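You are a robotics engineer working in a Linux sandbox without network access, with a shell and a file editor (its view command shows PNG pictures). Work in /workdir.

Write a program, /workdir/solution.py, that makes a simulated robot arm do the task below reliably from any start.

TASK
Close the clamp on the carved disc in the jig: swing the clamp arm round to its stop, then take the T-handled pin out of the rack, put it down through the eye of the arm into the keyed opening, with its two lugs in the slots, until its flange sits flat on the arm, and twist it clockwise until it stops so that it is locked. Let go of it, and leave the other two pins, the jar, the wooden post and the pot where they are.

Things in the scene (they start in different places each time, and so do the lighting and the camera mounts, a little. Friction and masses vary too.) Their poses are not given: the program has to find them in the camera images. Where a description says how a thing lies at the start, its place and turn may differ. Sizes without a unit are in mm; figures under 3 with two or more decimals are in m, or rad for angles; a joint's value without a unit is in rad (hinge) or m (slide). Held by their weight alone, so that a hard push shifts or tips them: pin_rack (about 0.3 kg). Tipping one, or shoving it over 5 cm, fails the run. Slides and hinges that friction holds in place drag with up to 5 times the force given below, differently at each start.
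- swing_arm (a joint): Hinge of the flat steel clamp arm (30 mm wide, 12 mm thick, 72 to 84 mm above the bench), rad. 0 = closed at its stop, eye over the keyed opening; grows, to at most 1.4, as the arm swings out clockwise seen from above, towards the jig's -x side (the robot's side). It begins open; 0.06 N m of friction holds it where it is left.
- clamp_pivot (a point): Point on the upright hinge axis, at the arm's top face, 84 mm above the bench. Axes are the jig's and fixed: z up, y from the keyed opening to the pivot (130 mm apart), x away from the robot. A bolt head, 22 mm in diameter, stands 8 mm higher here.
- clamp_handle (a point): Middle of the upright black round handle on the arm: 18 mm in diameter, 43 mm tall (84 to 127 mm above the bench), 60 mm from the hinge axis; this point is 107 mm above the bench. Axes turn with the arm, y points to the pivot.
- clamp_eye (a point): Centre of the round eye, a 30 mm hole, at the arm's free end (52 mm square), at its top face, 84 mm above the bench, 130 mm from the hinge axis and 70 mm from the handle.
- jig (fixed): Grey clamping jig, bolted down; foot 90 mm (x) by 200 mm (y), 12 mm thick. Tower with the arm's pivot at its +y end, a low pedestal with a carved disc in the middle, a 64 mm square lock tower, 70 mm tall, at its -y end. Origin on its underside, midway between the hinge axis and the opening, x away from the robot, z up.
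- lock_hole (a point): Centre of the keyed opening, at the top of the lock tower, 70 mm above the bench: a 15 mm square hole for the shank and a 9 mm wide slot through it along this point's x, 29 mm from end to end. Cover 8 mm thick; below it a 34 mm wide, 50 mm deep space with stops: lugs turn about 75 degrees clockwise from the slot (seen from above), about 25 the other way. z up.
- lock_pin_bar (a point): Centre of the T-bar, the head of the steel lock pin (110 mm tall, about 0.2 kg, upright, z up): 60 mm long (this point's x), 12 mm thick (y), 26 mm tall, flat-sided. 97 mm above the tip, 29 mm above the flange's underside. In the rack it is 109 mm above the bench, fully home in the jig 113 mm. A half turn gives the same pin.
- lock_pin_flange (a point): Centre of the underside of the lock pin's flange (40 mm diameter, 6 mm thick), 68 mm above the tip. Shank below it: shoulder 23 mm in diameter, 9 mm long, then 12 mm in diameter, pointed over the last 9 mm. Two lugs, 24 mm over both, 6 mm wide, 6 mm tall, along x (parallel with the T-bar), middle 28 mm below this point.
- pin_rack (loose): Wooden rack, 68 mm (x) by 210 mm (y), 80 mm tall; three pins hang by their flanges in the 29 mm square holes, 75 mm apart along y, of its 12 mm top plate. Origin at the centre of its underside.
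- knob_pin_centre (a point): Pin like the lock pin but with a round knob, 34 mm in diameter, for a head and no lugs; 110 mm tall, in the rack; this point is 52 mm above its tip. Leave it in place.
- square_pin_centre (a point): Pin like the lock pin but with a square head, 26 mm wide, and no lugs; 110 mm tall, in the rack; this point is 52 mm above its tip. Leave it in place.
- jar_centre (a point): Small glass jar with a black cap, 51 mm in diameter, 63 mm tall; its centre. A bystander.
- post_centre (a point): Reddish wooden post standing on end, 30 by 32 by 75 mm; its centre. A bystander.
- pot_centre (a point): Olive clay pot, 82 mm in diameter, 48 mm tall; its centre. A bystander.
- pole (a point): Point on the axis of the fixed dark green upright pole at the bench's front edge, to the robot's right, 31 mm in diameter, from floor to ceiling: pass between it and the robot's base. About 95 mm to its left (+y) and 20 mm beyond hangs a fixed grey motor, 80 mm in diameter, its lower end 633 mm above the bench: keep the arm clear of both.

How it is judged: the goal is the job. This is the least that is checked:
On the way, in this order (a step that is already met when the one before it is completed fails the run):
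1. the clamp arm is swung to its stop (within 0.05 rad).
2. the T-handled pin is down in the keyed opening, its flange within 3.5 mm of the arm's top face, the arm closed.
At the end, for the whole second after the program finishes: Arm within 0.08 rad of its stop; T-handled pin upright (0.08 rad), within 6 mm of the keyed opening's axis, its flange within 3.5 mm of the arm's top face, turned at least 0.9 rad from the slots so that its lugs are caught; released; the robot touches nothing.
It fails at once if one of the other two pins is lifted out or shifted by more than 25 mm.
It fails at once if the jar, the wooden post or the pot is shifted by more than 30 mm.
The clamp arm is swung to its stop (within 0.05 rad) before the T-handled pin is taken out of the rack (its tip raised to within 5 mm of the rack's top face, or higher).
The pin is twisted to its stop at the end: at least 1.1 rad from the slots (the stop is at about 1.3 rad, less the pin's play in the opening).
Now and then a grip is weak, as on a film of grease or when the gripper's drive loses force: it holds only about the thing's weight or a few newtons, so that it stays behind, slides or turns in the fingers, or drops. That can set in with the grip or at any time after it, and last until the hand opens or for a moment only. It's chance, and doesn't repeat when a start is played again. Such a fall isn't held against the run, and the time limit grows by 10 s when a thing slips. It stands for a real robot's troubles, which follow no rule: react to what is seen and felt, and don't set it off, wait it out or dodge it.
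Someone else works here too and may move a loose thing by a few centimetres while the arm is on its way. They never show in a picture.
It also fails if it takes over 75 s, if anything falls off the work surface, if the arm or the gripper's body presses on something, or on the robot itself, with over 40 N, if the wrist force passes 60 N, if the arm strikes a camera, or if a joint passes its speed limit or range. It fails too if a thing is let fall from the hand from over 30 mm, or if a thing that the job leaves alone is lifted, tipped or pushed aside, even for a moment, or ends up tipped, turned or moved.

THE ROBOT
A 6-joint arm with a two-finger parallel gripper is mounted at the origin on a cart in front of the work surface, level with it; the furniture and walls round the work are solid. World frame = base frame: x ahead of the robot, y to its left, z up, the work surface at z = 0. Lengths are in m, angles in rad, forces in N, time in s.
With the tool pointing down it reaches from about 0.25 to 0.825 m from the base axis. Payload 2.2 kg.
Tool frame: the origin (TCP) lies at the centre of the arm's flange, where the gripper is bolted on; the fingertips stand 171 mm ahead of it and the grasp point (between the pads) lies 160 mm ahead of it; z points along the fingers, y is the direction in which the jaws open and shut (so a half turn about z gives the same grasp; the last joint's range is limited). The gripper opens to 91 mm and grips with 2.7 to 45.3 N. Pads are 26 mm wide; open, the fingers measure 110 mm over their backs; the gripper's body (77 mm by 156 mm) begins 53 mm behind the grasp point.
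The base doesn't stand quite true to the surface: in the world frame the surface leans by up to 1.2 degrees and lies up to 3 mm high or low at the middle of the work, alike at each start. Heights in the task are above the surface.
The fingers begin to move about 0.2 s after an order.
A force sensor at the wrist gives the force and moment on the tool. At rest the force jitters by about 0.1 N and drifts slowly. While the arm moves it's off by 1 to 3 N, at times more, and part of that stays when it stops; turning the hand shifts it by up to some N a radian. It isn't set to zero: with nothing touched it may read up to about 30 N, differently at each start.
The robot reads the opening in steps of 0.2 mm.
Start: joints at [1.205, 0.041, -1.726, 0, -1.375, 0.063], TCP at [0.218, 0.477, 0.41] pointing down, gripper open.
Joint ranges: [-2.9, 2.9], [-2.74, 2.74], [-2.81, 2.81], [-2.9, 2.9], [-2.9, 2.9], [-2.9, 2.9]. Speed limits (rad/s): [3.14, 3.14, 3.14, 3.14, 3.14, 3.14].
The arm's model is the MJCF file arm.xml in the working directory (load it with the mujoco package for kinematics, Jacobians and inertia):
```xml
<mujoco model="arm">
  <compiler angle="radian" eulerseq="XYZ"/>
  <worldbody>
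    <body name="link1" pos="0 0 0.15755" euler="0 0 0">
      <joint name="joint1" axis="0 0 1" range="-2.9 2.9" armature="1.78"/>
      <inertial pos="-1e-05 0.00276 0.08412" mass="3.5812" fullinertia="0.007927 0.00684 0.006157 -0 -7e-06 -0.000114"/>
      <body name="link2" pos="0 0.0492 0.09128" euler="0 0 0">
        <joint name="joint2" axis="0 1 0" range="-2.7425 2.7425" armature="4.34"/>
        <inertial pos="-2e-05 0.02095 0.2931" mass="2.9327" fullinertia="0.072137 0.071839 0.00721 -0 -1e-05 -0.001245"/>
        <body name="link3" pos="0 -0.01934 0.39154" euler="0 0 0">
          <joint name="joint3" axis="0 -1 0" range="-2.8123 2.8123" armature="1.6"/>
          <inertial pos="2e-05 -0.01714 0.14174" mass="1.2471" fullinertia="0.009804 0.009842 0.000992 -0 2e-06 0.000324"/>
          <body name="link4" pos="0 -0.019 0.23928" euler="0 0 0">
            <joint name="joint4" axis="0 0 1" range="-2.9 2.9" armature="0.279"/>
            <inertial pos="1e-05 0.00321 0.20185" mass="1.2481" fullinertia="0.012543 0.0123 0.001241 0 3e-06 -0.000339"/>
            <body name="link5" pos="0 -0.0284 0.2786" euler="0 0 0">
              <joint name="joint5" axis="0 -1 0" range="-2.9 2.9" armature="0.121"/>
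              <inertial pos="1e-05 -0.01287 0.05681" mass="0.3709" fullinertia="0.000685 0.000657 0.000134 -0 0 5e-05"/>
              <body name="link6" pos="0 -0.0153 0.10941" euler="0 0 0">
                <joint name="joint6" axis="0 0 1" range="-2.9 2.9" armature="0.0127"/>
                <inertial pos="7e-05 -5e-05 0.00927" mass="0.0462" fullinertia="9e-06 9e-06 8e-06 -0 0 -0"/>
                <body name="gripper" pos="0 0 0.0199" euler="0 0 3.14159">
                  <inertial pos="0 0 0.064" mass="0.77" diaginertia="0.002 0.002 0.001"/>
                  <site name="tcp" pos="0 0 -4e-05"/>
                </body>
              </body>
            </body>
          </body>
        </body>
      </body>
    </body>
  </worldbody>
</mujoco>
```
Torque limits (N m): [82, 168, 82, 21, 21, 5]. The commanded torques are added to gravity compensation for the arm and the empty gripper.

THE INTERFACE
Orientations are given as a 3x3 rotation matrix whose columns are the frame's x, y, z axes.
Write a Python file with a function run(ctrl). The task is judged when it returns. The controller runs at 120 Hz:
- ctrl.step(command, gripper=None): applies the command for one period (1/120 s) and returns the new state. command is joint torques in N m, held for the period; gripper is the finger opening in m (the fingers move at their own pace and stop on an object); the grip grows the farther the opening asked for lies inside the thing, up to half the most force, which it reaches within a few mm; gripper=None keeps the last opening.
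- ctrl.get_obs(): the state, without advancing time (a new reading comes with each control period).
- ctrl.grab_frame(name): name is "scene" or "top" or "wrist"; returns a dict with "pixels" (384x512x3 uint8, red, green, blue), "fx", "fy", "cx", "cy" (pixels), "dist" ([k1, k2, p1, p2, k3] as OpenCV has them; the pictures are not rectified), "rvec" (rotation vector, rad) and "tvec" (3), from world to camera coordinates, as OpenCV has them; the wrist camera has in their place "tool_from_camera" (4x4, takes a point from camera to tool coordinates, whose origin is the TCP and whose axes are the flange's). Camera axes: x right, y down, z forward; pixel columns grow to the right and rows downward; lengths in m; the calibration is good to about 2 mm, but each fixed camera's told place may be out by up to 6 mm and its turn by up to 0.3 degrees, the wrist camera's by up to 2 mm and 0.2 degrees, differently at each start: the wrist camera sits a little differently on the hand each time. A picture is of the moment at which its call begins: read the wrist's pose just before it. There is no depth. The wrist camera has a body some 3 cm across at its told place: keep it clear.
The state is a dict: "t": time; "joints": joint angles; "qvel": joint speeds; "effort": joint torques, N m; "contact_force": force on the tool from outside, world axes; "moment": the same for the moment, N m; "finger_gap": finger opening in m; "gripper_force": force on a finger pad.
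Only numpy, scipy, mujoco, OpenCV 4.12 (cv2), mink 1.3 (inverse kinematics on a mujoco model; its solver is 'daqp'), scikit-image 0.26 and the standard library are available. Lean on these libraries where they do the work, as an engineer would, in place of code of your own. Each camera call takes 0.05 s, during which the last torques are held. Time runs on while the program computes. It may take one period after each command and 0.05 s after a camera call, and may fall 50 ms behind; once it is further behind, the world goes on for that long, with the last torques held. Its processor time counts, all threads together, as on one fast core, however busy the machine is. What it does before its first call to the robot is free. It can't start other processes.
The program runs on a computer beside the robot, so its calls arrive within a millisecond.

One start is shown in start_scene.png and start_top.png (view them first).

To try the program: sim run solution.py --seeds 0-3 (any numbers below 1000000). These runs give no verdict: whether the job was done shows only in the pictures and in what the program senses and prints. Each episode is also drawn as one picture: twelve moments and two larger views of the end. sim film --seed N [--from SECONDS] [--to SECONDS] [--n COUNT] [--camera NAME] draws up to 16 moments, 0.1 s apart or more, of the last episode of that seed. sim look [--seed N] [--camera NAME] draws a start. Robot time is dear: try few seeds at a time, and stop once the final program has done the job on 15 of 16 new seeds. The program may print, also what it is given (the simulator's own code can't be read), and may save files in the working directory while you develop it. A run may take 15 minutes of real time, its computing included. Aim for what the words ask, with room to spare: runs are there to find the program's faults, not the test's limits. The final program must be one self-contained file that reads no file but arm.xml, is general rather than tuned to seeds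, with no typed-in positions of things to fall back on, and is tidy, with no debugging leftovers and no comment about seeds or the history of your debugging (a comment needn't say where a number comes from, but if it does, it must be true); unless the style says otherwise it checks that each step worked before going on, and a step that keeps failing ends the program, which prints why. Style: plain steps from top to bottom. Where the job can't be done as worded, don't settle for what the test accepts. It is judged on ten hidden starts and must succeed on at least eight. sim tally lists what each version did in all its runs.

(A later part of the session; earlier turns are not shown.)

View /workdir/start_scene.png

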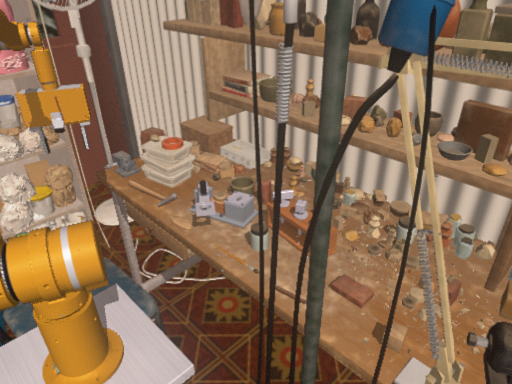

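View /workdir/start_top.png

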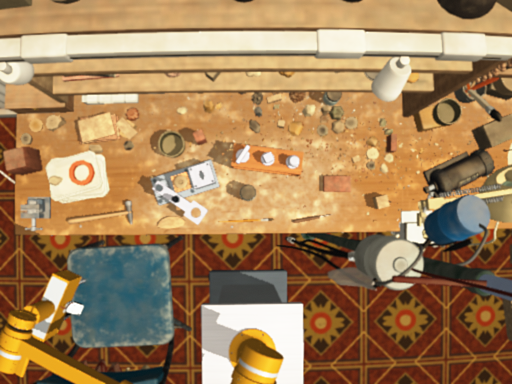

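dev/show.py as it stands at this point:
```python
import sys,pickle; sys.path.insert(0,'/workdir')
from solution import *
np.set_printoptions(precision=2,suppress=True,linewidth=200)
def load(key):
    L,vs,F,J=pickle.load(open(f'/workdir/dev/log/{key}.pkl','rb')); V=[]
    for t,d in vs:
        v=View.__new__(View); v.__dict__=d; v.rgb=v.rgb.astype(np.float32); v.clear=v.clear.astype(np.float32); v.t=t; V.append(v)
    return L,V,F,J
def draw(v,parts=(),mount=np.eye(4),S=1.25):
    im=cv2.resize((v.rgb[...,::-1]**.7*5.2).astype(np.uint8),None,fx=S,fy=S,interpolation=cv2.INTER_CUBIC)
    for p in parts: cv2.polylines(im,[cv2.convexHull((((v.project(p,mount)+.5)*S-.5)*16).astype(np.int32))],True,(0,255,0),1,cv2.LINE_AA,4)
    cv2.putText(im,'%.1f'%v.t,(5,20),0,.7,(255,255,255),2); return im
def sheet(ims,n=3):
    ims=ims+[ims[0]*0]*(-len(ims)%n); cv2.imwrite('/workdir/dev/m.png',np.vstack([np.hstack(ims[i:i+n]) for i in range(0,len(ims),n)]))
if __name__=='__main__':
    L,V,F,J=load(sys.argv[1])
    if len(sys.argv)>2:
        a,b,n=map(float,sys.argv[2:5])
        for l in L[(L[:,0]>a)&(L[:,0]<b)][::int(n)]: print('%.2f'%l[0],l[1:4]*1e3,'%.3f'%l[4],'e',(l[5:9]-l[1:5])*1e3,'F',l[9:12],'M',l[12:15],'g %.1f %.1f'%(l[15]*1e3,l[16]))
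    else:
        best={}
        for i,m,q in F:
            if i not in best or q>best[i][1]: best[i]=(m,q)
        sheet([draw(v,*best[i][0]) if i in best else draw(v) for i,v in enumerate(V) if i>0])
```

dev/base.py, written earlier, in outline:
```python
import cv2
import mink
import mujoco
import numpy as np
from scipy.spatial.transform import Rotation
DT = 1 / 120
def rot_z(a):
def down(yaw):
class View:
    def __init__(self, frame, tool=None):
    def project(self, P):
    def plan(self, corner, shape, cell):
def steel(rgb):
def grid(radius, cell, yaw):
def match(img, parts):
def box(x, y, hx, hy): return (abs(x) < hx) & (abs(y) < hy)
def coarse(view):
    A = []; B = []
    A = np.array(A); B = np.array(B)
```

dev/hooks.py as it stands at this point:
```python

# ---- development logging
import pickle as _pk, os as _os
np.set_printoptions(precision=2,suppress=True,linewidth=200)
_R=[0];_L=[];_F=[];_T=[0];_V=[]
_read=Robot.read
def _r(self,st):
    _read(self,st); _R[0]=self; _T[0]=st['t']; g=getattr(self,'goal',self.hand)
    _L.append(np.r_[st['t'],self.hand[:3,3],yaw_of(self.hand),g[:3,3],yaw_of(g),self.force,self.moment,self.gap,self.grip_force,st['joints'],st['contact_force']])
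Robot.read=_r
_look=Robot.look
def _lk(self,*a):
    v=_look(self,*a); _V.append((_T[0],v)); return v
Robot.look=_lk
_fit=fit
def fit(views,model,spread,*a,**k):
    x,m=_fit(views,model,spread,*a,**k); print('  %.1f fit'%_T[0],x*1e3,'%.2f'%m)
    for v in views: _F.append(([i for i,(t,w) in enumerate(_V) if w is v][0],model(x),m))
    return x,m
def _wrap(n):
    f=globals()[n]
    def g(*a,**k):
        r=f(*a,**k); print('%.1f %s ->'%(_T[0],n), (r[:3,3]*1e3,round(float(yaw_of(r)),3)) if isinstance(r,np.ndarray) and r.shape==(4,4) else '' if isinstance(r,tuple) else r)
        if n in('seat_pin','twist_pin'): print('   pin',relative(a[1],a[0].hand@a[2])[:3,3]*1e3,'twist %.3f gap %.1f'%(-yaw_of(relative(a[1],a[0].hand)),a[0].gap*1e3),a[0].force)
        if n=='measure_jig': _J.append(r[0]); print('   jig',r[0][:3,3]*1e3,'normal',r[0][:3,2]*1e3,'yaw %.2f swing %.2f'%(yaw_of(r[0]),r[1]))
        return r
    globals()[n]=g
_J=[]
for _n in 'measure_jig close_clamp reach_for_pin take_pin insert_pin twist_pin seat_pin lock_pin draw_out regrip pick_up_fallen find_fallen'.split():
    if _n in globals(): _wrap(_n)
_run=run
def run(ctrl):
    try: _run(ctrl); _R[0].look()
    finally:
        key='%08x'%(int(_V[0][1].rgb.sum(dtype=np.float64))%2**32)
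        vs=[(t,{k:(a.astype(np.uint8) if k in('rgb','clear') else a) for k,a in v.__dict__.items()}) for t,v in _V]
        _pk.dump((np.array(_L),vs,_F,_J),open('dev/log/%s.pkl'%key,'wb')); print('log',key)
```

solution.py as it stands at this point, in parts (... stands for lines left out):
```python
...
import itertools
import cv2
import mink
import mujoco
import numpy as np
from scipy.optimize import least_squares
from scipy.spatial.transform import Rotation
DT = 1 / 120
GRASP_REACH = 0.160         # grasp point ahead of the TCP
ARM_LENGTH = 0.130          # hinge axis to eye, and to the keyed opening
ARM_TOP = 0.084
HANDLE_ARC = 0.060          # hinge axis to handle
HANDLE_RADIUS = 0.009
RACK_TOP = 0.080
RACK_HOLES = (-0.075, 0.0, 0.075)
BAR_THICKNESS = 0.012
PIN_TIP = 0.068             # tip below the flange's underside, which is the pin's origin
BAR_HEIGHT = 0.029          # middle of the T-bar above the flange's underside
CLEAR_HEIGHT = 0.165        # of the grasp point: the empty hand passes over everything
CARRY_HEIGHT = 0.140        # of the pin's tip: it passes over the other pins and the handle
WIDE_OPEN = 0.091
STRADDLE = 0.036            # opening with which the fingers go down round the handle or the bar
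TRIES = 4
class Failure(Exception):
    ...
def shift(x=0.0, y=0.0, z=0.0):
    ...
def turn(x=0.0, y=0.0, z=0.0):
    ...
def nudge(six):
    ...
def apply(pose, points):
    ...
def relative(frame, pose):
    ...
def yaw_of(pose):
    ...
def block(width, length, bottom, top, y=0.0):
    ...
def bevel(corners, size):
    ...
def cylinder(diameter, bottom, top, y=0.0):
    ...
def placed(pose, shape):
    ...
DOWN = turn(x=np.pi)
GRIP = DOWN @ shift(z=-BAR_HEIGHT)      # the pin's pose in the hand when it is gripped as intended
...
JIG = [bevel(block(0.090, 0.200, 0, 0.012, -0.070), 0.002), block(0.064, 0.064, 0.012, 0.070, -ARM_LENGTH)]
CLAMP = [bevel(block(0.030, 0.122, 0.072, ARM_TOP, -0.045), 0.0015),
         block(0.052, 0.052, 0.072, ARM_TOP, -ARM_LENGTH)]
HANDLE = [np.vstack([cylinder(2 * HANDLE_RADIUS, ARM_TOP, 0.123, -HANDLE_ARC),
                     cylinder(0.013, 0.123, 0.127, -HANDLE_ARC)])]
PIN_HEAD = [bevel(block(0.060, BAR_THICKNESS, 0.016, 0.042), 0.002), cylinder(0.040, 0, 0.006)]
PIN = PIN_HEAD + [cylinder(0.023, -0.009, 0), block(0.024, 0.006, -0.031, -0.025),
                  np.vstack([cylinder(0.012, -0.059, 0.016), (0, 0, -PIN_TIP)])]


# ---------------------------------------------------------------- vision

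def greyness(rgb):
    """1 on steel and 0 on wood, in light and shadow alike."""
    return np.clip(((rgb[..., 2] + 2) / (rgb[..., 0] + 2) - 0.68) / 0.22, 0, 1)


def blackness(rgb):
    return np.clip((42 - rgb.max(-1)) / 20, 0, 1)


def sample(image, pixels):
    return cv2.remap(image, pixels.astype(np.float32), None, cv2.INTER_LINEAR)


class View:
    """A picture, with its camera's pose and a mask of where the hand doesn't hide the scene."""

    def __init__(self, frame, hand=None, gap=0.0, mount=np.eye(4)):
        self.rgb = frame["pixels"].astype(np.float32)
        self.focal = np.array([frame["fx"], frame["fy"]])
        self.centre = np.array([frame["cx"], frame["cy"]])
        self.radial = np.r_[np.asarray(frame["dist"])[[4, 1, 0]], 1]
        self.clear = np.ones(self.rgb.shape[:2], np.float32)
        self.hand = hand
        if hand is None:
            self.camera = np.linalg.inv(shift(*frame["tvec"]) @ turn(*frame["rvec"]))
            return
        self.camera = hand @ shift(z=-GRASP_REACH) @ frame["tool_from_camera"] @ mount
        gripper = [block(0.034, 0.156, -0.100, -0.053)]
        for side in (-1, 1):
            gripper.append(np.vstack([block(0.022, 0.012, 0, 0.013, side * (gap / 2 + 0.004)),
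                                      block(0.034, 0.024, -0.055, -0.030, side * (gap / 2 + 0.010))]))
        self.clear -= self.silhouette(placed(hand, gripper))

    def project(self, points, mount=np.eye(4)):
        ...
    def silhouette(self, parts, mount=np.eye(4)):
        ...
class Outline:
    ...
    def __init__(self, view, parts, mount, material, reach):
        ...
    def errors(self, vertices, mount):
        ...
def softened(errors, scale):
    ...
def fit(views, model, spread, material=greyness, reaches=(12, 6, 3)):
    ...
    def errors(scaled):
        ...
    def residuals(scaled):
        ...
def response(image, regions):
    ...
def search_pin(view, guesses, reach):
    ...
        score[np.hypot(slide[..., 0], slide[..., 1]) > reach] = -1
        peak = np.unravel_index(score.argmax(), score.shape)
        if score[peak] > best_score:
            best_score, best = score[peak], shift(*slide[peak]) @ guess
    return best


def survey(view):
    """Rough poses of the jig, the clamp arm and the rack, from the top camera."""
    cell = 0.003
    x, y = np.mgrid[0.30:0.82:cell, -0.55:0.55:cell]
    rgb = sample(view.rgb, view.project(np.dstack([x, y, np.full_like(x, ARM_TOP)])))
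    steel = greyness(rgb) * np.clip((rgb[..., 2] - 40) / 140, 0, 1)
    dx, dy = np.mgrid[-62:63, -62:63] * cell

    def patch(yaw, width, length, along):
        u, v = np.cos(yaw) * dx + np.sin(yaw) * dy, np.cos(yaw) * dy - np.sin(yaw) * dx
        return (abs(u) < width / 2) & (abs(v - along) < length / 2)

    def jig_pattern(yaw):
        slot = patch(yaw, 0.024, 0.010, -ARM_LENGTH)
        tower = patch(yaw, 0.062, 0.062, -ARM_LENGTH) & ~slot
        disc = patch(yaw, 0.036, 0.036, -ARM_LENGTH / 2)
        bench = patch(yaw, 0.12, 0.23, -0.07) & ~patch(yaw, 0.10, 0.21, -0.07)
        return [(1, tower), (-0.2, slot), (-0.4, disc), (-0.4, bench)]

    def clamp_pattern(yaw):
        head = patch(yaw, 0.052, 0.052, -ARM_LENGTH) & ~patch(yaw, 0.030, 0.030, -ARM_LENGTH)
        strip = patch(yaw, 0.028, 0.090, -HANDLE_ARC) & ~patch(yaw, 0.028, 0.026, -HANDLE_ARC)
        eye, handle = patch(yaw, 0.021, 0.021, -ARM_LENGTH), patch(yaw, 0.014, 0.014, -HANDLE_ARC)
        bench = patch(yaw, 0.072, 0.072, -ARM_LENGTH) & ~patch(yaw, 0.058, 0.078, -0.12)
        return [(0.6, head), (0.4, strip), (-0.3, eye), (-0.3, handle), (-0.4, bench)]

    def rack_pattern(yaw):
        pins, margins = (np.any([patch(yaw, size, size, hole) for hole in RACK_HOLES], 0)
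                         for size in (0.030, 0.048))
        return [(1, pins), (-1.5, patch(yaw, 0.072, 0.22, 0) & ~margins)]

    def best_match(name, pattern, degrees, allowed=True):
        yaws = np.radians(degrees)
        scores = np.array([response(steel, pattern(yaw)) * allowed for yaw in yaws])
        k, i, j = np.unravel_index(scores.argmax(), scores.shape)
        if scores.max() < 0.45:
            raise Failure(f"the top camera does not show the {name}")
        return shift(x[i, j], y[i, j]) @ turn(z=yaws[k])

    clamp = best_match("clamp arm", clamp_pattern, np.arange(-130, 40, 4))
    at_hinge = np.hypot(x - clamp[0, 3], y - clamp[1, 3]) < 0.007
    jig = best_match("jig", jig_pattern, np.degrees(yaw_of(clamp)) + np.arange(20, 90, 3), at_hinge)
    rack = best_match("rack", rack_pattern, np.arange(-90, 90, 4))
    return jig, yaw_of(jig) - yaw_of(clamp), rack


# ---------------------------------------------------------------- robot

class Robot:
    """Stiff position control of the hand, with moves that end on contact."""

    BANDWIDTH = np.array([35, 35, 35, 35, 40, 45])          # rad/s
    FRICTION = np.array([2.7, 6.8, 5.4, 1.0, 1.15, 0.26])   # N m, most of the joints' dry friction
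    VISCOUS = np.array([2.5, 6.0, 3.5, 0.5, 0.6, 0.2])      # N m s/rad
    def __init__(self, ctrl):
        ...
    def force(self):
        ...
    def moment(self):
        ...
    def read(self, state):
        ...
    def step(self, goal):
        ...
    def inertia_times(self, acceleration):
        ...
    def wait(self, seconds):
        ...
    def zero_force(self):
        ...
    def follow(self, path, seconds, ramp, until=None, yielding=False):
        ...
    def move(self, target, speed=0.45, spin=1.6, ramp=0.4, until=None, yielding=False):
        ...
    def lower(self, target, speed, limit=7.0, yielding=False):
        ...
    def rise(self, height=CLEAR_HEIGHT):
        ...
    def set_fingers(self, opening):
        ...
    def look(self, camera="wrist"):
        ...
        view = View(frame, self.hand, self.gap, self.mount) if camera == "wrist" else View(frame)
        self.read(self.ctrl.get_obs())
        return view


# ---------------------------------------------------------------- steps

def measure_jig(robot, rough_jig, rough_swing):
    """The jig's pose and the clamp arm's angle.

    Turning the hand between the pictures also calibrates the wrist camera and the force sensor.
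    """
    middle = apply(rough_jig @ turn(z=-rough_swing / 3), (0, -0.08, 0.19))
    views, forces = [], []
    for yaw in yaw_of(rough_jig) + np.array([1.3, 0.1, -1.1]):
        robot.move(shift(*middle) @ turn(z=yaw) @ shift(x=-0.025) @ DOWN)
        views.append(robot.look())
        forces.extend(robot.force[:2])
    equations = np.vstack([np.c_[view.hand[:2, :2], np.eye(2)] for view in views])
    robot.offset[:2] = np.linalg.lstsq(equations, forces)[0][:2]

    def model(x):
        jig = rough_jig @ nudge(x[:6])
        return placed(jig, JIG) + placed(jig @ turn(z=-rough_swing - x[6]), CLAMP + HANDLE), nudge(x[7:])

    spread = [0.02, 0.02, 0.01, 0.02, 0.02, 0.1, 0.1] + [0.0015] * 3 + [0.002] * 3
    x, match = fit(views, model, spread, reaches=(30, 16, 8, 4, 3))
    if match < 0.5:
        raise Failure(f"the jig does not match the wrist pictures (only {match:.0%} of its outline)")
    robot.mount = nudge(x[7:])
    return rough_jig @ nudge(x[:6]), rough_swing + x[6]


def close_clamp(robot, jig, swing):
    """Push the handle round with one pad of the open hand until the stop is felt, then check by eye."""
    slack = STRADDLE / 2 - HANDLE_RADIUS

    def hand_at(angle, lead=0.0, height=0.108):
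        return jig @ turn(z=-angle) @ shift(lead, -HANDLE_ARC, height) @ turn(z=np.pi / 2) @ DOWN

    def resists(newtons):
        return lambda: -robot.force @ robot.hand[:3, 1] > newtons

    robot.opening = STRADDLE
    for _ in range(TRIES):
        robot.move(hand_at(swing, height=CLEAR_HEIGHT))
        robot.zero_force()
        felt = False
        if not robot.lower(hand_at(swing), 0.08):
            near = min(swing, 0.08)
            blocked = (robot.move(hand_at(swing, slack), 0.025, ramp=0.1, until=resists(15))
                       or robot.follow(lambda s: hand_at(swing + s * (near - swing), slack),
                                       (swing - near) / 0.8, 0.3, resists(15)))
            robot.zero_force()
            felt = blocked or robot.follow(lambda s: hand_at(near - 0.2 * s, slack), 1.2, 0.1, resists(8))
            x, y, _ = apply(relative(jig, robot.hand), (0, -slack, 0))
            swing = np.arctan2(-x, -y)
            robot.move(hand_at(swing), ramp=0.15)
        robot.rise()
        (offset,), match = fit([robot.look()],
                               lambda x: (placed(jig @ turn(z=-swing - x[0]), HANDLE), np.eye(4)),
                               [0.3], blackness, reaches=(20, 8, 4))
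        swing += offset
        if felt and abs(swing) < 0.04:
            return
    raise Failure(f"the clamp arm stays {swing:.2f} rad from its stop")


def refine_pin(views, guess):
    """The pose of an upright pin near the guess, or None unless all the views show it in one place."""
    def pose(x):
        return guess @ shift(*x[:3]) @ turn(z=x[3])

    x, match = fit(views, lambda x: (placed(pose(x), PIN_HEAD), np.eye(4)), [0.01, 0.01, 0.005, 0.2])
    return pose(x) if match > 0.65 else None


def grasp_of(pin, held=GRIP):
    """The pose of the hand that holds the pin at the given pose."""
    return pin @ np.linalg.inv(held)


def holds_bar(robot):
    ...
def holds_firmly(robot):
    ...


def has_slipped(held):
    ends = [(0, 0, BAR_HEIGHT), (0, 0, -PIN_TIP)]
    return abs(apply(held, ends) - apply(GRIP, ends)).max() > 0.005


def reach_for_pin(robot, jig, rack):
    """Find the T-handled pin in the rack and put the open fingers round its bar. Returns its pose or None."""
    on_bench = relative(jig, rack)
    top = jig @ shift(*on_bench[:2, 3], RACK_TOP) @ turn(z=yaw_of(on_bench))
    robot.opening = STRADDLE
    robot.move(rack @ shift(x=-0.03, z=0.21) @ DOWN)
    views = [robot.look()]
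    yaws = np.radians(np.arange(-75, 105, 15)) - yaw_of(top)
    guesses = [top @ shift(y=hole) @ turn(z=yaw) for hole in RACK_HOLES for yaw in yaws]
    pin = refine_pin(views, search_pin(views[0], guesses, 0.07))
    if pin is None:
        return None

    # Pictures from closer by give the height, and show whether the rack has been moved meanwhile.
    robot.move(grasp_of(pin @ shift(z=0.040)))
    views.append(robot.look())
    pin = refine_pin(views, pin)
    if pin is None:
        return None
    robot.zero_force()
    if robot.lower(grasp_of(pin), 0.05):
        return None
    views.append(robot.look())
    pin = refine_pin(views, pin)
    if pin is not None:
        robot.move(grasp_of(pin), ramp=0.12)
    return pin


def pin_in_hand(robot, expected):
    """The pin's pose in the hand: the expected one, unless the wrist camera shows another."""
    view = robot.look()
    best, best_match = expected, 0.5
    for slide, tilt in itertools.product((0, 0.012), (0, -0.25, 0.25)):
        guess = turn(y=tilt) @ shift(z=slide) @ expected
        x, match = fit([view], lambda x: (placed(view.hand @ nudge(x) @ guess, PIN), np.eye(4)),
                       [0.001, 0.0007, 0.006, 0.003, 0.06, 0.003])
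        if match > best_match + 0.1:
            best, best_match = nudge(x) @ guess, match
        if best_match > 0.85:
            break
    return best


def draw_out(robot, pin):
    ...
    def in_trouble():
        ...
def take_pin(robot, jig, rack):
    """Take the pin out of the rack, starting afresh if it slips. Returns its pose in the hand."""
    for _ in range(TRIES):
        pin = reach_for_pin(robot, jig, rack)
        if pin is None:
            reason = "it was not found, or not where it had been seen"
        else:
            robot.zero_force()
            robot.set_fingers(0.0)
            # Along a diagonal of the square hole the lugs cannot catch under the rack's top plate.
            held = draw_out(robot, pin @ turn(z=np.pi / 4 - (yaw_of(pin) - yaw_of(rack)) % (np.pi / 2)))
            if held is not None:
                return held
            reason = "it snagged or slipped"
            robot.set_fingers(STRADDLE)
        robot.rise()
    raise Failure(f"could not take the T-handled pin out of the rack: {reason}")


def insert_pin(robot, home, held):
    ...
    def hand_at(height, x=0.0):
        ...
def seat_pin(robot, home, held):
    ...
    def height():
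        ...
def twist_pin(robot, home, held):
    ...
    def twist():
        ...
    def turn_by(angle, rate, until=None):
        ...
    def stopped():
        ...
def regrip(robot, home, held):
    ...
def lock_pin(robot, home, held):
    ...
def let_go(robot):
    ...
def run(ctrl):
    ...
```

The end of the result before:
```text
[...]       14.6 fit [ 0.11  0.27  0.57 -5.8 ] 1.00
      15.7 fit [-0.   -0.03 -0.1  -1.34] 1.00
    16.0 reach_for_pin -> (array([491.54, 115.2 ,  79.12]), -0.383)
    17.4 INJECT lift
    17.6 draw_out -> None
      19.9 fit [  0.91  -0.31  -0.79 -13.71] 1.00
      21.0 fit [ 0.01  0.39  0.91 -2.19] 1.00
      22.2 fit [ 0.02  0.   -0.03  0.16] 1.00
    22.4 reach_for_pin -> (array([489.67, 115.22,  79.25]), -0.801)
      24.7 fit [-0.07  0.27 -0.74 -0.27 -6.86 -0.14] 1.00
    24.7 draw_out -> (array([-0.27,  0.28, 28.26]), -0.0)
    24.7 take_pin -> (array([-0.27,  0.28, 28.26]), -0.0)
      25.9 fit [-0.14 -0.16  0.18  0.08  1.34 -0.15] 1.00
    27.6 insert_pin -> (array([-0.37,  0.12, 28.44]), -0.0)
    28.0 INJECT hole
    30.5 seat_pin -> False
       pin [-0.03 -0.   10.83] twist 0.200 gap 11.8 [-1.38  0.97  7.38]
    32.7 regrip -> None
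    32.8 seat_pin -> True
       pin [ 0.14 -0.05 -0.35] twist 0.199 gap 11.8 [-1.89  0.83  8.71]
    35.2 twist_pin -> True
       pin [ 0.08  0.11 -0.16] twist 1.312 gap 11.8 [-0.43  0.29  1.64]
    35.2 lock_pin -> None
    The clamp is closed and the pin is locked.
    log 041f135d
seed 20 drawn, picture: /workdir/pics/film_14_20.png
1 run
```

```bash
cd /workdir/dev; cat > t8.py <<'E'
from show import *
import glob,os
for f in sorted(glob.glob('log/*.pkl'),key=os.path.getmtime):
    k=f[4:-4]; L,V,F,J=load(k)
    def st(v,parts):
        m=v.silhouette(parts).astype(np.uint8); r=(v.rgb[...,2]+2)/(v.rgb[...,0]+2)
        i=cv2.erode(m,None,iterations=3)>0; o=(cv2.dilate(m,None,iterations=25)-cv2.dilate(m,None,iterations=4))*v.clear>0
        return np.percentile(r[i],[5,50]),np.percentile(r[o],[50,90])
    i,m,q=F[4]; h=V[4].silhouette(F[3][1][0]).astype(np.uint8); b=V[4].rgb.max(2)
    print(k,st(V[i],m[0]),'bench',st(V[2],F[1][1][0])[1],'handle',np.percentile(b[cv2.erode(h,None,iterations=3)>0],[50,95]),np.percentile(b[(cv2.dilate(h,None,iterations=9)-cv2.dilate(h,None,iterations=5))>0],[5,50]))
E
python t8.py; python show.py 047e77c6
cat > t9.py <<'E'
from show import *
import solution
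f=pickle.load(open('probe0.pkl','rb'))['top']; sys.path.insert(0,'.'); import base
S=[]; r0=solution.response
for s in range(40):
    f['pixels']=cv2.imread(f'top/{s}.png')[...,::-1]; M=[]
    def rr(*a):
        o=r0(*a); M.append(o.max()); return o
    solution.response=rr
    j,sw,r=survey(View(f)); J,R=base.coarse(base.View(f))
    S.append(np.r_[(j[:2,3]-J[0][:2])*1e3,yaw_of(j)-J[1],sw,(r[:2,3]-R[0][:2])*1e3,yaw_of(r)-R[1],max(M[:43]),max(M[43:-45]),max(M[-45:])])
print(np.min(S,0),np.max(S,0),sep='\n')
E
python t9.py
```

View /workdir/dev/m.png

```text
0484474f (array([0.99, 1.01]), array([0.37, 0.59])) bench [0.54 0.66] handle [12. 22.] [47. 65.]
046c9a9a (array([0.92, 0.96]), array([0.54, 0.65])) bench [0.56 0.64] handle [14. 19.] [53. 76.]
046a6e9e (array([0.75, 0.85]), array([0.48, 0.68])) bench [0.51 0.56] handle [25. 37.] [53. 90.]
048042cc (array([0.93, 0.95]), array([0.46, 0.6 ])) bench [0.53 0.6 ] handle [13.5 22. ] [ 66. 150.]
03ff567a (array([0.98, 0.99]), array([0.34, 0.54])) bench [0.51 0.59] handle [ 8. 15.] [36. 98.]
04609e1a (array([0.9 , 0.93]), array([0.33, 0.45])) bench [0.49 0.56] handle [ 9. 17.] [ 30. 124.]
0494edac (array([0.95, 0.98]), array([0.35, 0.56])) bench [0.51 0.58] handle [20. 25.] [42. 92.]
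0401ccc8 (array([0.92, 0.96]), array([0.49, 0.57])) bench [0.52 0.63] handle [ 8. 14.] [35. 56.]
049a7869 (array([0.87, 0.9 ]), array([0.45, 0.51])) bench [0.45 0.51] handle [ 9.  16.2] [36. 91.]
047e77c6 (array([0.77, 0.91]), array([0.49, 0.56])) bench [0.53 0.63] handle [30. 36.] [ 54. 113.]
041f135d (array([0.96, 0.98]), array([0.5 , 0.58])) bench [0.55 0.64] handle [23. 33.] [ 46. 156.]
[-9.   -8.   -0.09  0.56 -3.   -2.   -0.07  0.82  0.75  0.86]
[9.   4.   0.1  1.29 3.   1.   0.07 0.96 0.9  0.97]
```

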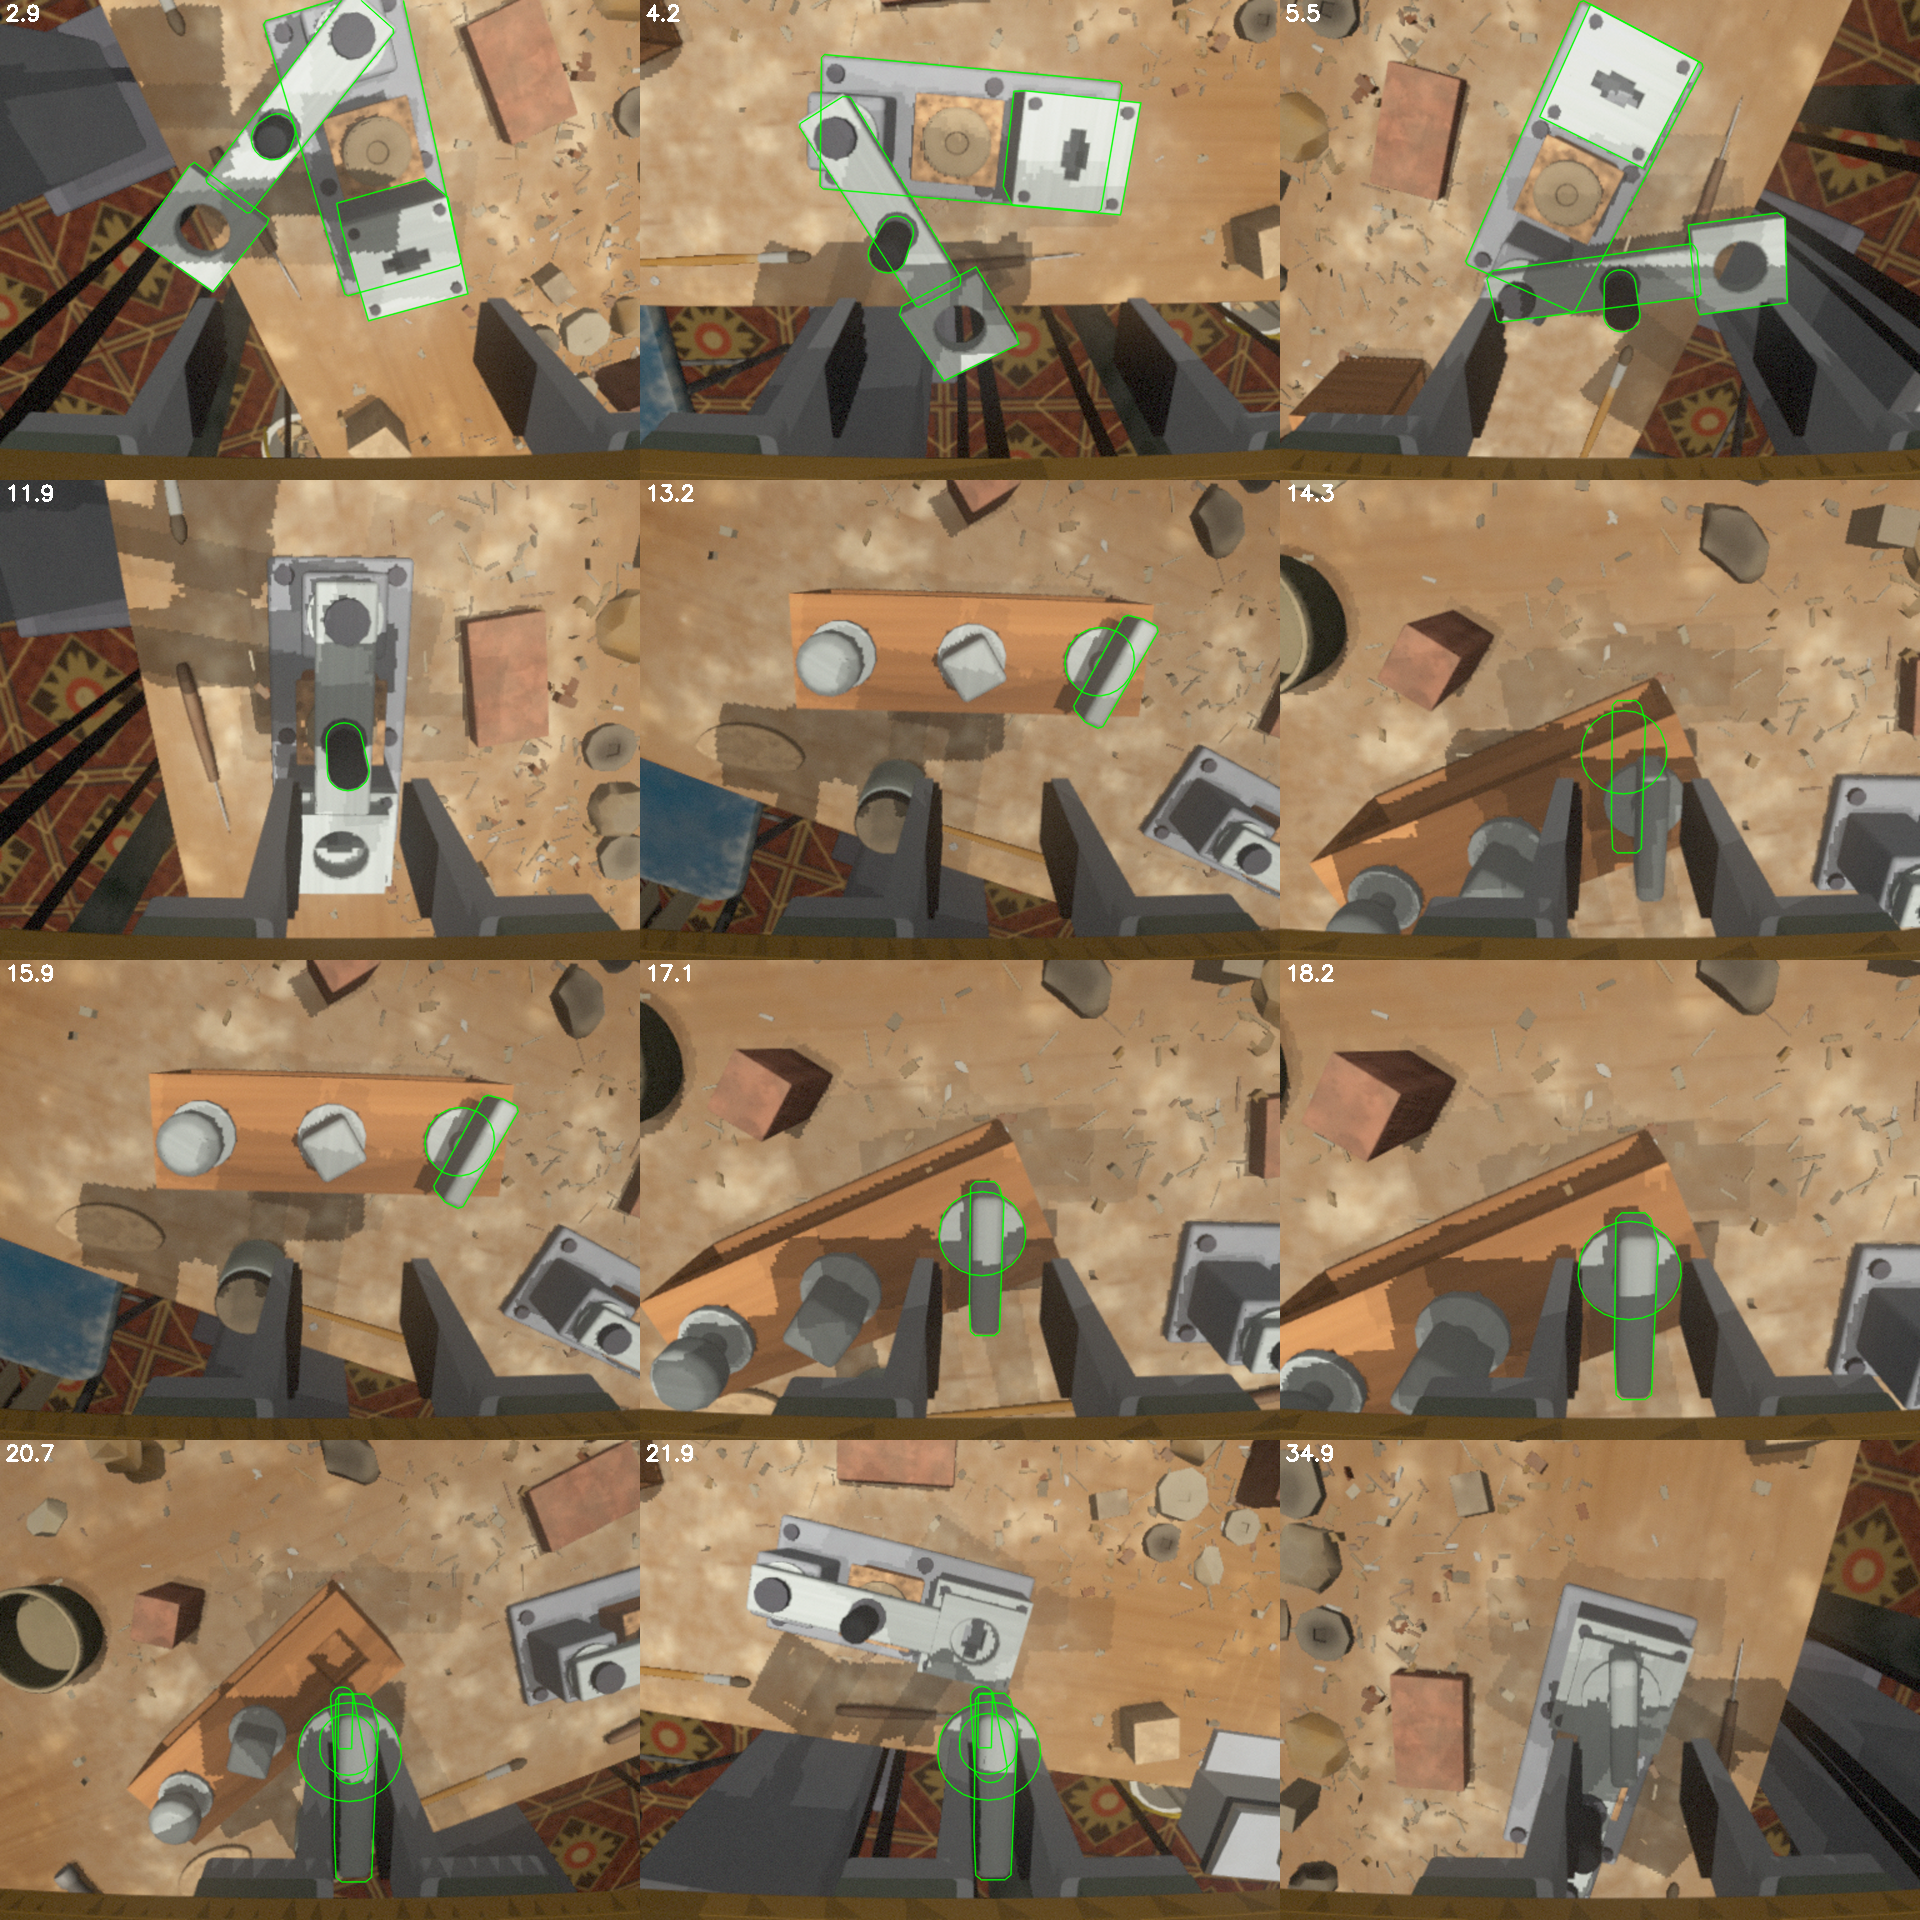

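```bash
cd /workdir; python - <<'E'
s=open('solution.py').read()
def rep(a,b):
    global s
    assert s.count(a)==1,a
    s=s.replace(a,b)
rep('''def greyness(rgb):''','''def without_haze(pixels):
    """Takes off the veil of stray light, whose colour is that of the picture's darkest patches."""
    rgb = pixels.astype(np.float32)
    veil = np.percentile(cv2.blur(rgb, (7, 7))[::4, ::4], 0.7, axis=(0, 1)) - 6
    return np.maximum(rgb - veil, 0).astype(np.float32)


def greyness(rgb):''')
rep('self.rgb = frame["pixels"].astype(np.float32)','self.rgb = without_haze(frame["pixels"])')
rep("- 0.68) / 0.22","- 0.64) / 0.24")
rep("(42 - rgb.max(-1)) / 20","(36 - rgb.max(-1)) / 18")
rep('''        swing += offset
        if felt and abs(swing) < 0.04:
            return
    raise Failure(f"the clamp arm stays {swing:.2f} rad from its stop")''','''        swing += offset
        if felt and match > 0.25 and abs(swing) < 0.04:
            return
    raise Failure(f"the clamp arm was not both felt and seen at its stop (last angle {swing:.2f} rad)")''')
open('solution.py','w').write(s)
h=open('dev/hooks.py').read()
h=h.replace("a.astype(np.uint8)","a.clip(0,255).astype(np.uint8)")
open('dev/hooks.py','w').write(h)
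E
cd dev; python t9.py; cat > t10.py <<'E'
from show import *
import glob,os
for f in sorted(glob.glob('log/*.pkl'),key=os.path.getmtime):
    k=f[4:-4]; L,V,F,J=load(k); J0=J[0]; raw=[v.rgb for v in V]; out=[]
    e=apply(np.linalg.inv(J0),F[0][1][0][3].mean(0)); sw=np.arctan2(-e[0],-e[1]); o=7 if k=='047e77c6' else 5
    for gain,hz in(([1,1,1],0),([1.05,1,.95],.1),([.95,1,1.05],0)):
        for v,r in zip(V,raw): v.rgb=without_haze(np.clip((r*(1-hz)+hz*r.mean((0,1)))*gain,0,255))
        J1=J0@shift(.014,-.012)@turn(z=.1)
        def model(x):
            j=J1@nudge(x[:6]); return placed(j,JIG)+placed(j@turn(z=-sw-.07-x[6]),CLAMP+HANDLE),nudge(x[7:])
        x,q=fit(V[1:4],model,[.02,.02,.01,.02,.02,.1,.1]+[.0015]*3+[.002]*3,reaches=(30,16,8,4,3))
        d=apply(J1@nudge(x[:6]),(0,-.13,.07))-apply(J0,(0,-.13,.07))
        a,qh=fit([V[4]],lambda x:(placed(J0@turn(z=-.05-x[0]),HANDLE),np.eye(4)),[.3],blackness,reaches=(20,8,4))
        P=V[o+2].hand@GRIP
        P=search_pin(V[o],[shift(.03,-.03)@P@turn(z=a) for a in np.radians(np.arange(-83,97,15))],.25)
        y,qp=fit(V[o:o+3],lambda y:(placed(P@shift(*y[:3])@turn(z=y[3]),PIN_HEAD),np.eye(4)),[.01,.01,.005,.2])
        out.append('jig %.2f %s h %.2f %.3f pin %.2f'%(q,np.round(d*1e3,1),qh,a[0]+.05,qp))
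    print(k,' | '.join(out))
E
python t10.py
```

```text
[-9.   -8.   -0.09  0.56 -3.   -2.   -0.07  0.82  0.71  0.86]
[9.   4.   0.1  1.29 3.   4.   0.07 0.97 0.9  0.96]
0484474f jig 0.82 [-0.1  0.2  2.1] h 0.67 -0.002 pin 0.96 | jig 0.83 [-0.1  0.2  2.1] h 0.67 -0.002 pin 0.96 | jig 0.81 [-0.1  0.2  2.4] h 0.67 -0.002 pin 0.95
046c9a9a jig 0.87 [ 0.2 -0.   0.9] h 0.71 0.002 pin 0.38 | jig 0.87 [ 0.2 -0.   0.8] h 0.67 0.003 pin 0.37 | jig 0.85 [0.2 0.  1. ] h 0.73 0.001 pin 0.37
046a6e9e jig 0.86 [-0.3  0.3  1.6] h 0.60 0.003 pin 0.43 | jig 0.85 [-0.3  0.3  1.7] h 0.65 0.003 pin 0.42 | jig 0.86 [-0.3  0.4  1.7] h 0.62 0.002 pin 0.43
048042cc jig 0.83 [-0.   0.6  3.8] h 0.77 0.006 pin 1.00 | jig 0.85 [0.  0.5 3.5] h 0.77 0.005 pin 0.99 | jig 0.83 [-0.   0.6  4. ] h 0.77 0.006 pin 1.00
03ff567a jig 0.91 [0.  0.3 2.2] h 0.80 0.001 pin 0.99 | jig 0.91 [-0.   0.3  2.2] h 0.76 0.001 pin 0.99 | jig 0.90 [0.  0.3 2.1] h 0.80 0.002 pin 1.00
04609e1a jig 0.89 [-0.2  0.4  2.1] h 0.85 -0.001 pin 0.97 | jig 0.90 [-0.2  0.4  2. ] h 0.83 -0.001 pin 0.97 | jig 0.89 [-0.2  0.4  2.1] h 0.91 -0.001 pin 0.97
0494edac jig 0.91 [ 0.1 -0.1 -0.5] h 0.75 -0.003 pin 1.00 | jig 0.91 [ 0.  -0.1 -0.6] h 0.73 -0.004 pin 1.00 | jig 0.90 [ 0.1 -0.  -0.3] h 0.75 -0.003 pin 1.00
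0401ccc8 jig 0.81 [ 0.  -0.  -0.1] h 0.59 -0.005 pin 0.41 | jig 0.82 [ 0.  -0.  -0.2] h 0.59 -0.006 pin 0.41 | jig 0.81 [ 0. -0. -0.] h 0.59 -0.005 pin 0.41
049a7869 jig 0.87 [ 0.   0.  -0.1] h 0.71 0.007 pin 0.99 | jig 0.86 [ 0.1 -0.  -0.4] h 0.69 0.006 pin 0.39 | jig 0.87 [ 0.   0.1 -0.1] h 0.76 0.007 pin 1.00
047e77c6 jig 0.81 [ 0.1 -0.  -0.4] h 0.19 -0.003 pin 0.25 | jig 0.81 [ 0.  -0.  -0.3] h 0.25 -0.001 pin 0.24 | jig 0.80 [ 0.   0.  -0.5] h 0.21 -0.000 pin 0.22
041f135d jig 0.85 [ 0.  -0.  -0.1] h 0.65 -0.009 pin 0.32 | jig 0.85 [ 0.   0.  -0.1] h 0.71 -0.009 pin 0.33 | jig 0.84 [0. 0. 0.] h 0.58 -0.008 pin 0.33
```

```bash
cd /workdir; python - <<'E'
s=open('solution.py').read()
def rep(a,b):
    global s
    assert s.count(a)==1,a
    s=s.replace(a,b)
def between(a,b,new):
    global s
    i=s.index(a); j=s.index(b,i); s=s[:i]+new+s[j:]
between("def blackness","def sample",'''def blackness(rgb):
    """1 on the darkest of the given colours, 0 on those that are clearly lighter."""
    level = rgb.mean(-1)
    return np.clip((np.percentile(level, 25) + 24 - level) / 16, 0, 1)


''')
between("def survey","# ---------------------------------------------------------------- robot",'''def patch(yaw, width, length, along):
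    """Mask, in map cells, of a rectangle that lies along the y axis of a thing turned by yaw."""
    x, y = np.mgrid[-62:63, -62:63] * MAP_CELL
    u, v = np.cos(yaw) * x + np.sin(yaw) * y, np.cos(yaw) * y - np.sin(yaw) * x
    return (abs(u) < width / 2) & (abs(v - along) < length / 2)


def jig_pattern(yaw):
    slot = patch(yaw, 0.024, 0.010, -ARM_LENGTH)
    tower = patch(yaw, 0.062, 0.062, -ARM_LENGTH) & ~slot
    disc = patch(yaw, 0.036, 0.036, -ARM_LENGTH / 2)
    bench = patch(yaw, 0.12, 0.23, -0.07) & ~patch(yaw, 0.10, 0.21, -0.07)
    return [(1, tower), (-0.2, slot), (-0.4, disc), (-0.4, bench)]


def clamp_pattern(yaw):
    head = patch(yaw, 0.052, 0.052, -ARM_LENGTH) & ~patch(yaw, 0.030, 0.030, -ARM_LENGTH)
    strip = patch(yaw, 0.028, 0.090, -HANDLE_ARC) & ~patch(yaw, 0.028, 0.026, -HANDLE_ARC)
    eye, handle = patch(yaw, 0.021, 0.021, -ARM_LENGTH), patch(yaw, 0.014, 0.014, -HANDLE_ARC)
    bench = patch(yaw, 0.072, 0.072, -ARM_LENGTH) & ~patch(yaw, 0.058, 0.078, -0.12)
    return [(0.6, head), (0.4, strip), (-0.3, eye), (-0.3, handle), (-0.4, bench)]


def rack_pattern(yaw):
    pins, margins = (np.any([patch(yaw, size, size, hole) for hole in RACK_HOLES], 0)
                     for size in (0.030, 0.050))
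    return [(1, pins), (-1.5, patch(yaw, 0.072, 0.22, 0) & ~margins)]


def search_bench(view, steel, pattern, degrees, near=None, radius=None):
    """The rough pose at which a pattern of steel and wood best matches a map of the bench, or None."""
    x, y = np.mgrid[0.30:0.82:MAP_CELL, -0.55:0.55:MAP_CELL]
    bench = sample(steel * view.clear, view.project(np.dstack([x, y, np.full_like(x, ARM_TOP)])))
    allowed = near is None or np.hypot(x - near[0, 3], y - near[1, 3]) < radius
    yaws = np.radians(degrees) + (0 if near is None else yaw_of(near))
    scores = np.array([response(bench, pattern(yaw)) * allowed for yaw in yaws])
    k, i, j = np.unravel_index(scores.argmax(), scores.shape)
    return shift(x[i, j], y[i, j]) @ turn(z=yaws[k]) if scores.max() > 0.4 else None


''')
rep("TRIES = 4\n","MAP_CELL = 0.003            # of the bench map that is searched for rough poses\nTRIES = 5\n")
rep('''def measure_jig(''','''def survey(robot):
    """The rough pose of the jig, angle of the clamp arm and pose of the rack, from the top camera."""
    view = robot.look("top")
    steel = greyness(view.rgb) * np.clip((view.rgb[..., 2] - 40) / 140, 0, 1)
    clamp = search_bench(view, steel, clamp_pattern, np.arange(-130, 40, 4))
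    jig = search_bench(view, steel, jig_pattern, np.arange(18, 90, 3), clamp, 0.007)
    rack = search_bench(view, steel, rack_pattern, np.arange(-90, 90, 4))
    for name, pose in ("clamp arm", clamp), ("jig", jig), ("rack", rack):
        if pose is None:
            raise Failure(f"the top camera does not show the {name}")
    return jig, yaw_of(jig) - yaw_of(clamp), rack


def measure_jig(''')
between("def refine_pin","def grasp_of",'''def fit_pin(views, guess):
    """The pose of an upright T-handled pin near the guess, and how well it matches the worst view."""
    def pose(x):
        return guess @ shift(*x[:3]) @ turn(z=x[3])

    x, match = fit(views, lambda x: (placed(pose(x), PIN_HEAD), np.eye(4)), [0.01, 0.01, 0.005, 0.2])
    return pose(x), match


def pick_out_pin(view, jig, rack):
    """Fit the T-handled pin at each of the rack's holes; the best pose and its match."""
    on_bench = relative(jig, rack)
    fits = []
    for hole in RACK_HOLES:
        x, y, _ = apply(on_bench, (0, hole, 0))
        guesses = [jig @ shift(x, y, RACK_TOP) @ turn(z=yaw - yaw_of(jig))
                   for yaw in np.radians(np.arange(-80, 100, 10))]
        fits.append(fit_pin([view], search_pin(view, guesses, 0.025)))
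    return max(fits, key=lambda result: result[1])


''')
between("def reach_for_pin","def pin_in_hand",'''def reach_for_pin(robot, view, jig, rack):
    """Put the open fingers round the T-handled pin's bar. Returns the pin's pose, or None."""
    pin, match = pick_out_pin(view, jig, rack)
    if match < GOOD_MATCH:
        return None

    # Pictures from closer by give the height, and show whether the rack has been moved meanwhile.
    robot.move(grasp_of(pin @ shift(z=0.040)))
    views = [view, robot.look()]
    pin, match = fit_pin(views, pin)
    robot.zero_force()
    if match < GOOD_MATCH or robot.lower(grasp_of(pin), 0.05):
        return None
    pin, match = fit_pin(views + [robot.look()], pin)
    if match < GOOD_MATCH:
        return None
    robot.move(grasp_of(pin), ramp=0.12)
    return pin


''')
rep('''    for _ in range(TRIES):
        pin = reach_for_pin(robot, jig, rack)
''','''    robot.opening = STRADDLE
    for _ in range(TRIES):
        robot.move(rack @ shift(x=-0.03, z=0.21) @ DOWN)
        view = robot.look()
        seen = search_bench(view, greyness(view.rgb), rack_pattern, np.arange(-32, 33, 4), rack, 0.08)
        rack = rack if seen is None else seen
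        pin = reach_for_pin(robot, view, jig, rack)
''')
rep("TRIES = 5\n","GOOD_MATCH = 0.6            # share of a fitted outline that must lie on edges in the picture\nTRIES = 5\n")
open('solution.py','w').write(s)
t=open('dev/t9.py').read()
t=t.replace("survey(View(f))","survey(type('R',(),{'look':lambda s,c:View(f)})())")
open('dev/t9.py','w').write(t)
E
cd dev; python t9.py; cat > t10.py <<'E'
from show import *
import glob,os,solution
rng=np.random.default_rng(1); f0=solution.fit_pin; Q=[]
def fp(*a):
    r=f0(*a); Q.append(r[1]); return r
solution.fit_pin=fp
for f in sorted(glob.glob('log/*.pkl'),key=os.path.getmtime):
    k=f[4:-4]; L,V,F,J=load(k); J0=J[0]; raw=[v.rgb for v in V]; out=[]; o=7 if k=='047e77c6' else 5
    for gain,hz,wh in(([1,1,1],0,0),([1,1,1],0,1),([1.05,1,.95],.1,1),([.95,1,1.05],0,1)):
        for v,r in zip(V,raw): v.rgb=without_haze(np.clip((r*(1-hz)+hz*r.mean((0,1)))*gain,0,255)) if wh else r
        a,qh=fit([V[4]],lambda x:(placed(J0@turn(z=-.05-x[0]),HANDLE),np.eye(4)),[.3],blackness,reaches=(20,8,4))
        r0=V[o].hand@DOWN@shift(.03,0,-.21); r1=shift(*rng.uniform(-.045,.045,2))@r0@turn(z=rng.uniform(-.3,.3))
        r=search_bench(V[o],greyness(V[o].rgb),rack_pattern,np.arange(-32,33,4),r1,.08); Q.clear()
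        P,q=pick_out_pin(V[o],J0,r); P,q=f0(V[o:o+3],P)
        out.append('h %.2f %.3f rack %s pins %s %.2f'%(qh,a[0]+.05,np.round(relative(r0,r)[:2,3]*1e3),np.sort(Q)[1:],q))
    print(k,' | '.join(out))
E
python t10.py
```

```text
[-9.   -8.   -0.07  0.58 -3.   -2.   -0.07  0.81  0.71  0.85]
[6.   4.   0.09 1.26 3.   4.   0.07 0.95 0.9  0.96]
0484474f h 0.67 -0.002 rack [-6. -3.] pins [0.44 0.99] 0.95 | h 0.67 -0.002 rack [-6. -3.] pins [0.45 0.99] 0.95 | h 0.67 -0.002 rack [-3. -3.] pins [0.45 1.  ] 0.96 | h 0.67 -0.002 rack [-3. -3.] pins [0.46 1.  ] 0.95
046c9a9a h 0.67 0.001 rack [3. 3.] pins [0.52 1.  ] 0.91 | h 0.67 0.001 rack [3. 3.] pins [0.52 1.  ] 0.92 | h 0.67 0.003 rack [3. 3.] pins [0.51 1.  ] 0.94 | h 0.67 0.001 rack [1. 6.] pins [0.55 0.99] 0.90
046a6e9e h 0.77 0.002 rack [ 5. -8.] pins [0.45 0.88] 0.86 | h 0.77 0.002 rack [ 4. -5.] pins [0.45 0.97] 0.97 | h 0.56 0.003 rack [ 4. -5.] pins [0.44 0.85] 0.83 | h 0.77 0.002 rack [ 4. -5.] pins [0.44 0.95] 0.95
048042cc h 0.75 0.005 rack [-8. -4.] pins [0.45 1.  ] 1.00 | h 0.75 0.005 rack [-10.  -3.] pins [0.46 1.  ] 1.00 | h 0.75 0.005 rack [-8. -4.] pins [0.43 1.  ] 0.99 | h 0.75 0.005 rack [-8. -4.] pins [0.46 1.  ] 1.00
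03ff567a h 0.78 0.002 rack [-0. -0.] pins [0.44 1.  ] 1.00 | h 0.78 0.002 rack [-0. -0.] pins [0.45 1.  ] 1.00 | h 0.76 0.001 rack [-0. -0.] pins [0.45 1.  ] 0.99 | h 0.78 0.002 rack [-0. -0.] pins [0.46 1.  ] 0.99
04609e1a h 0.87 -0.001 rack [ 0. -0.] pins [0.44 1.  ] 0.97 | h 0.87 -0.001 rack [ 0. -0.] pins [0.44 1.  ] 0.97 | h 0.87 -0.001 rack [ 2. -2.] pins [0.44 1.  ] 0.97 | h 0.87 -0.001 rack [ 0. -0.] pins [0.44 1.  ] 0.97
0494edac h 0.73 -0.004 rack [ 7. -1.] pins [0.34 1.  ] 1.00 | h 0.73 -0.004 rack [ 7. -1.] pins [0.37 1.  ] 1.00 | h 0.67 -0.004 rack [ 7. -1.] pins [0.38 1.  ] 1.00 | h 0.73 -0.004 rack [ 7. -1.] pins [0.37 1.  ] 1.00
0401ccc8 h 0.59 -0.006 rack [-3. -3.] pins [0.47 1.  ] 0.99 | h 0.59 -0.006 rack [-0. -0.] pins [0.46 1.  ] 0.99 | h 0.59 -0.005 rack [-0. -0.] pins [0.46 1.  ] 0.99 | h 0.59 -0.005 rack [-0. -0.] pins [0.46 1.  ] 0.99
049a7869 h 0.76 0.007 rack [-1.  2.] pins [0.45 1.  ] 0.99 | h 0.76 0.007 rack [-1.  2.] pins [0.44 1.  ] 0.99 | h 0.71 0.006 rack [-1.  2.] pins [0.42 1.  ] 0.98 | h 0.76 0.007 rack [-1.  2.] pins [0.45 1.  ] 1.00
047e77c6 h 0.60 0.002 rack [2. 5.] pins [0.46 0.97] 0.90 | h 0.60 0.002 rack [2. 5.] pins [0.49 1.  ] 0.99 | h 0.60 0.002 rack [2. 5.] pins [0.47 1.  ] 0.98 | h 0.60 0.002 rack [5. 4.] pins [0.46 1.  ] 0.98
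041f135d h 0.71 -0.008 rack [-1.  9.] pins [0.45 1.  ] 1.00 | h 0.71 -0.008 rack [-1.  9.] pins [0.45 1.  ] 1.00 | h 0.71 -0.008 rack [-1.  9.] pins [0.47 1.  ] 1.00 | h 0.71 -0.008 rack [-1.  9.] pins [0.45 1.  ] 1.00
```

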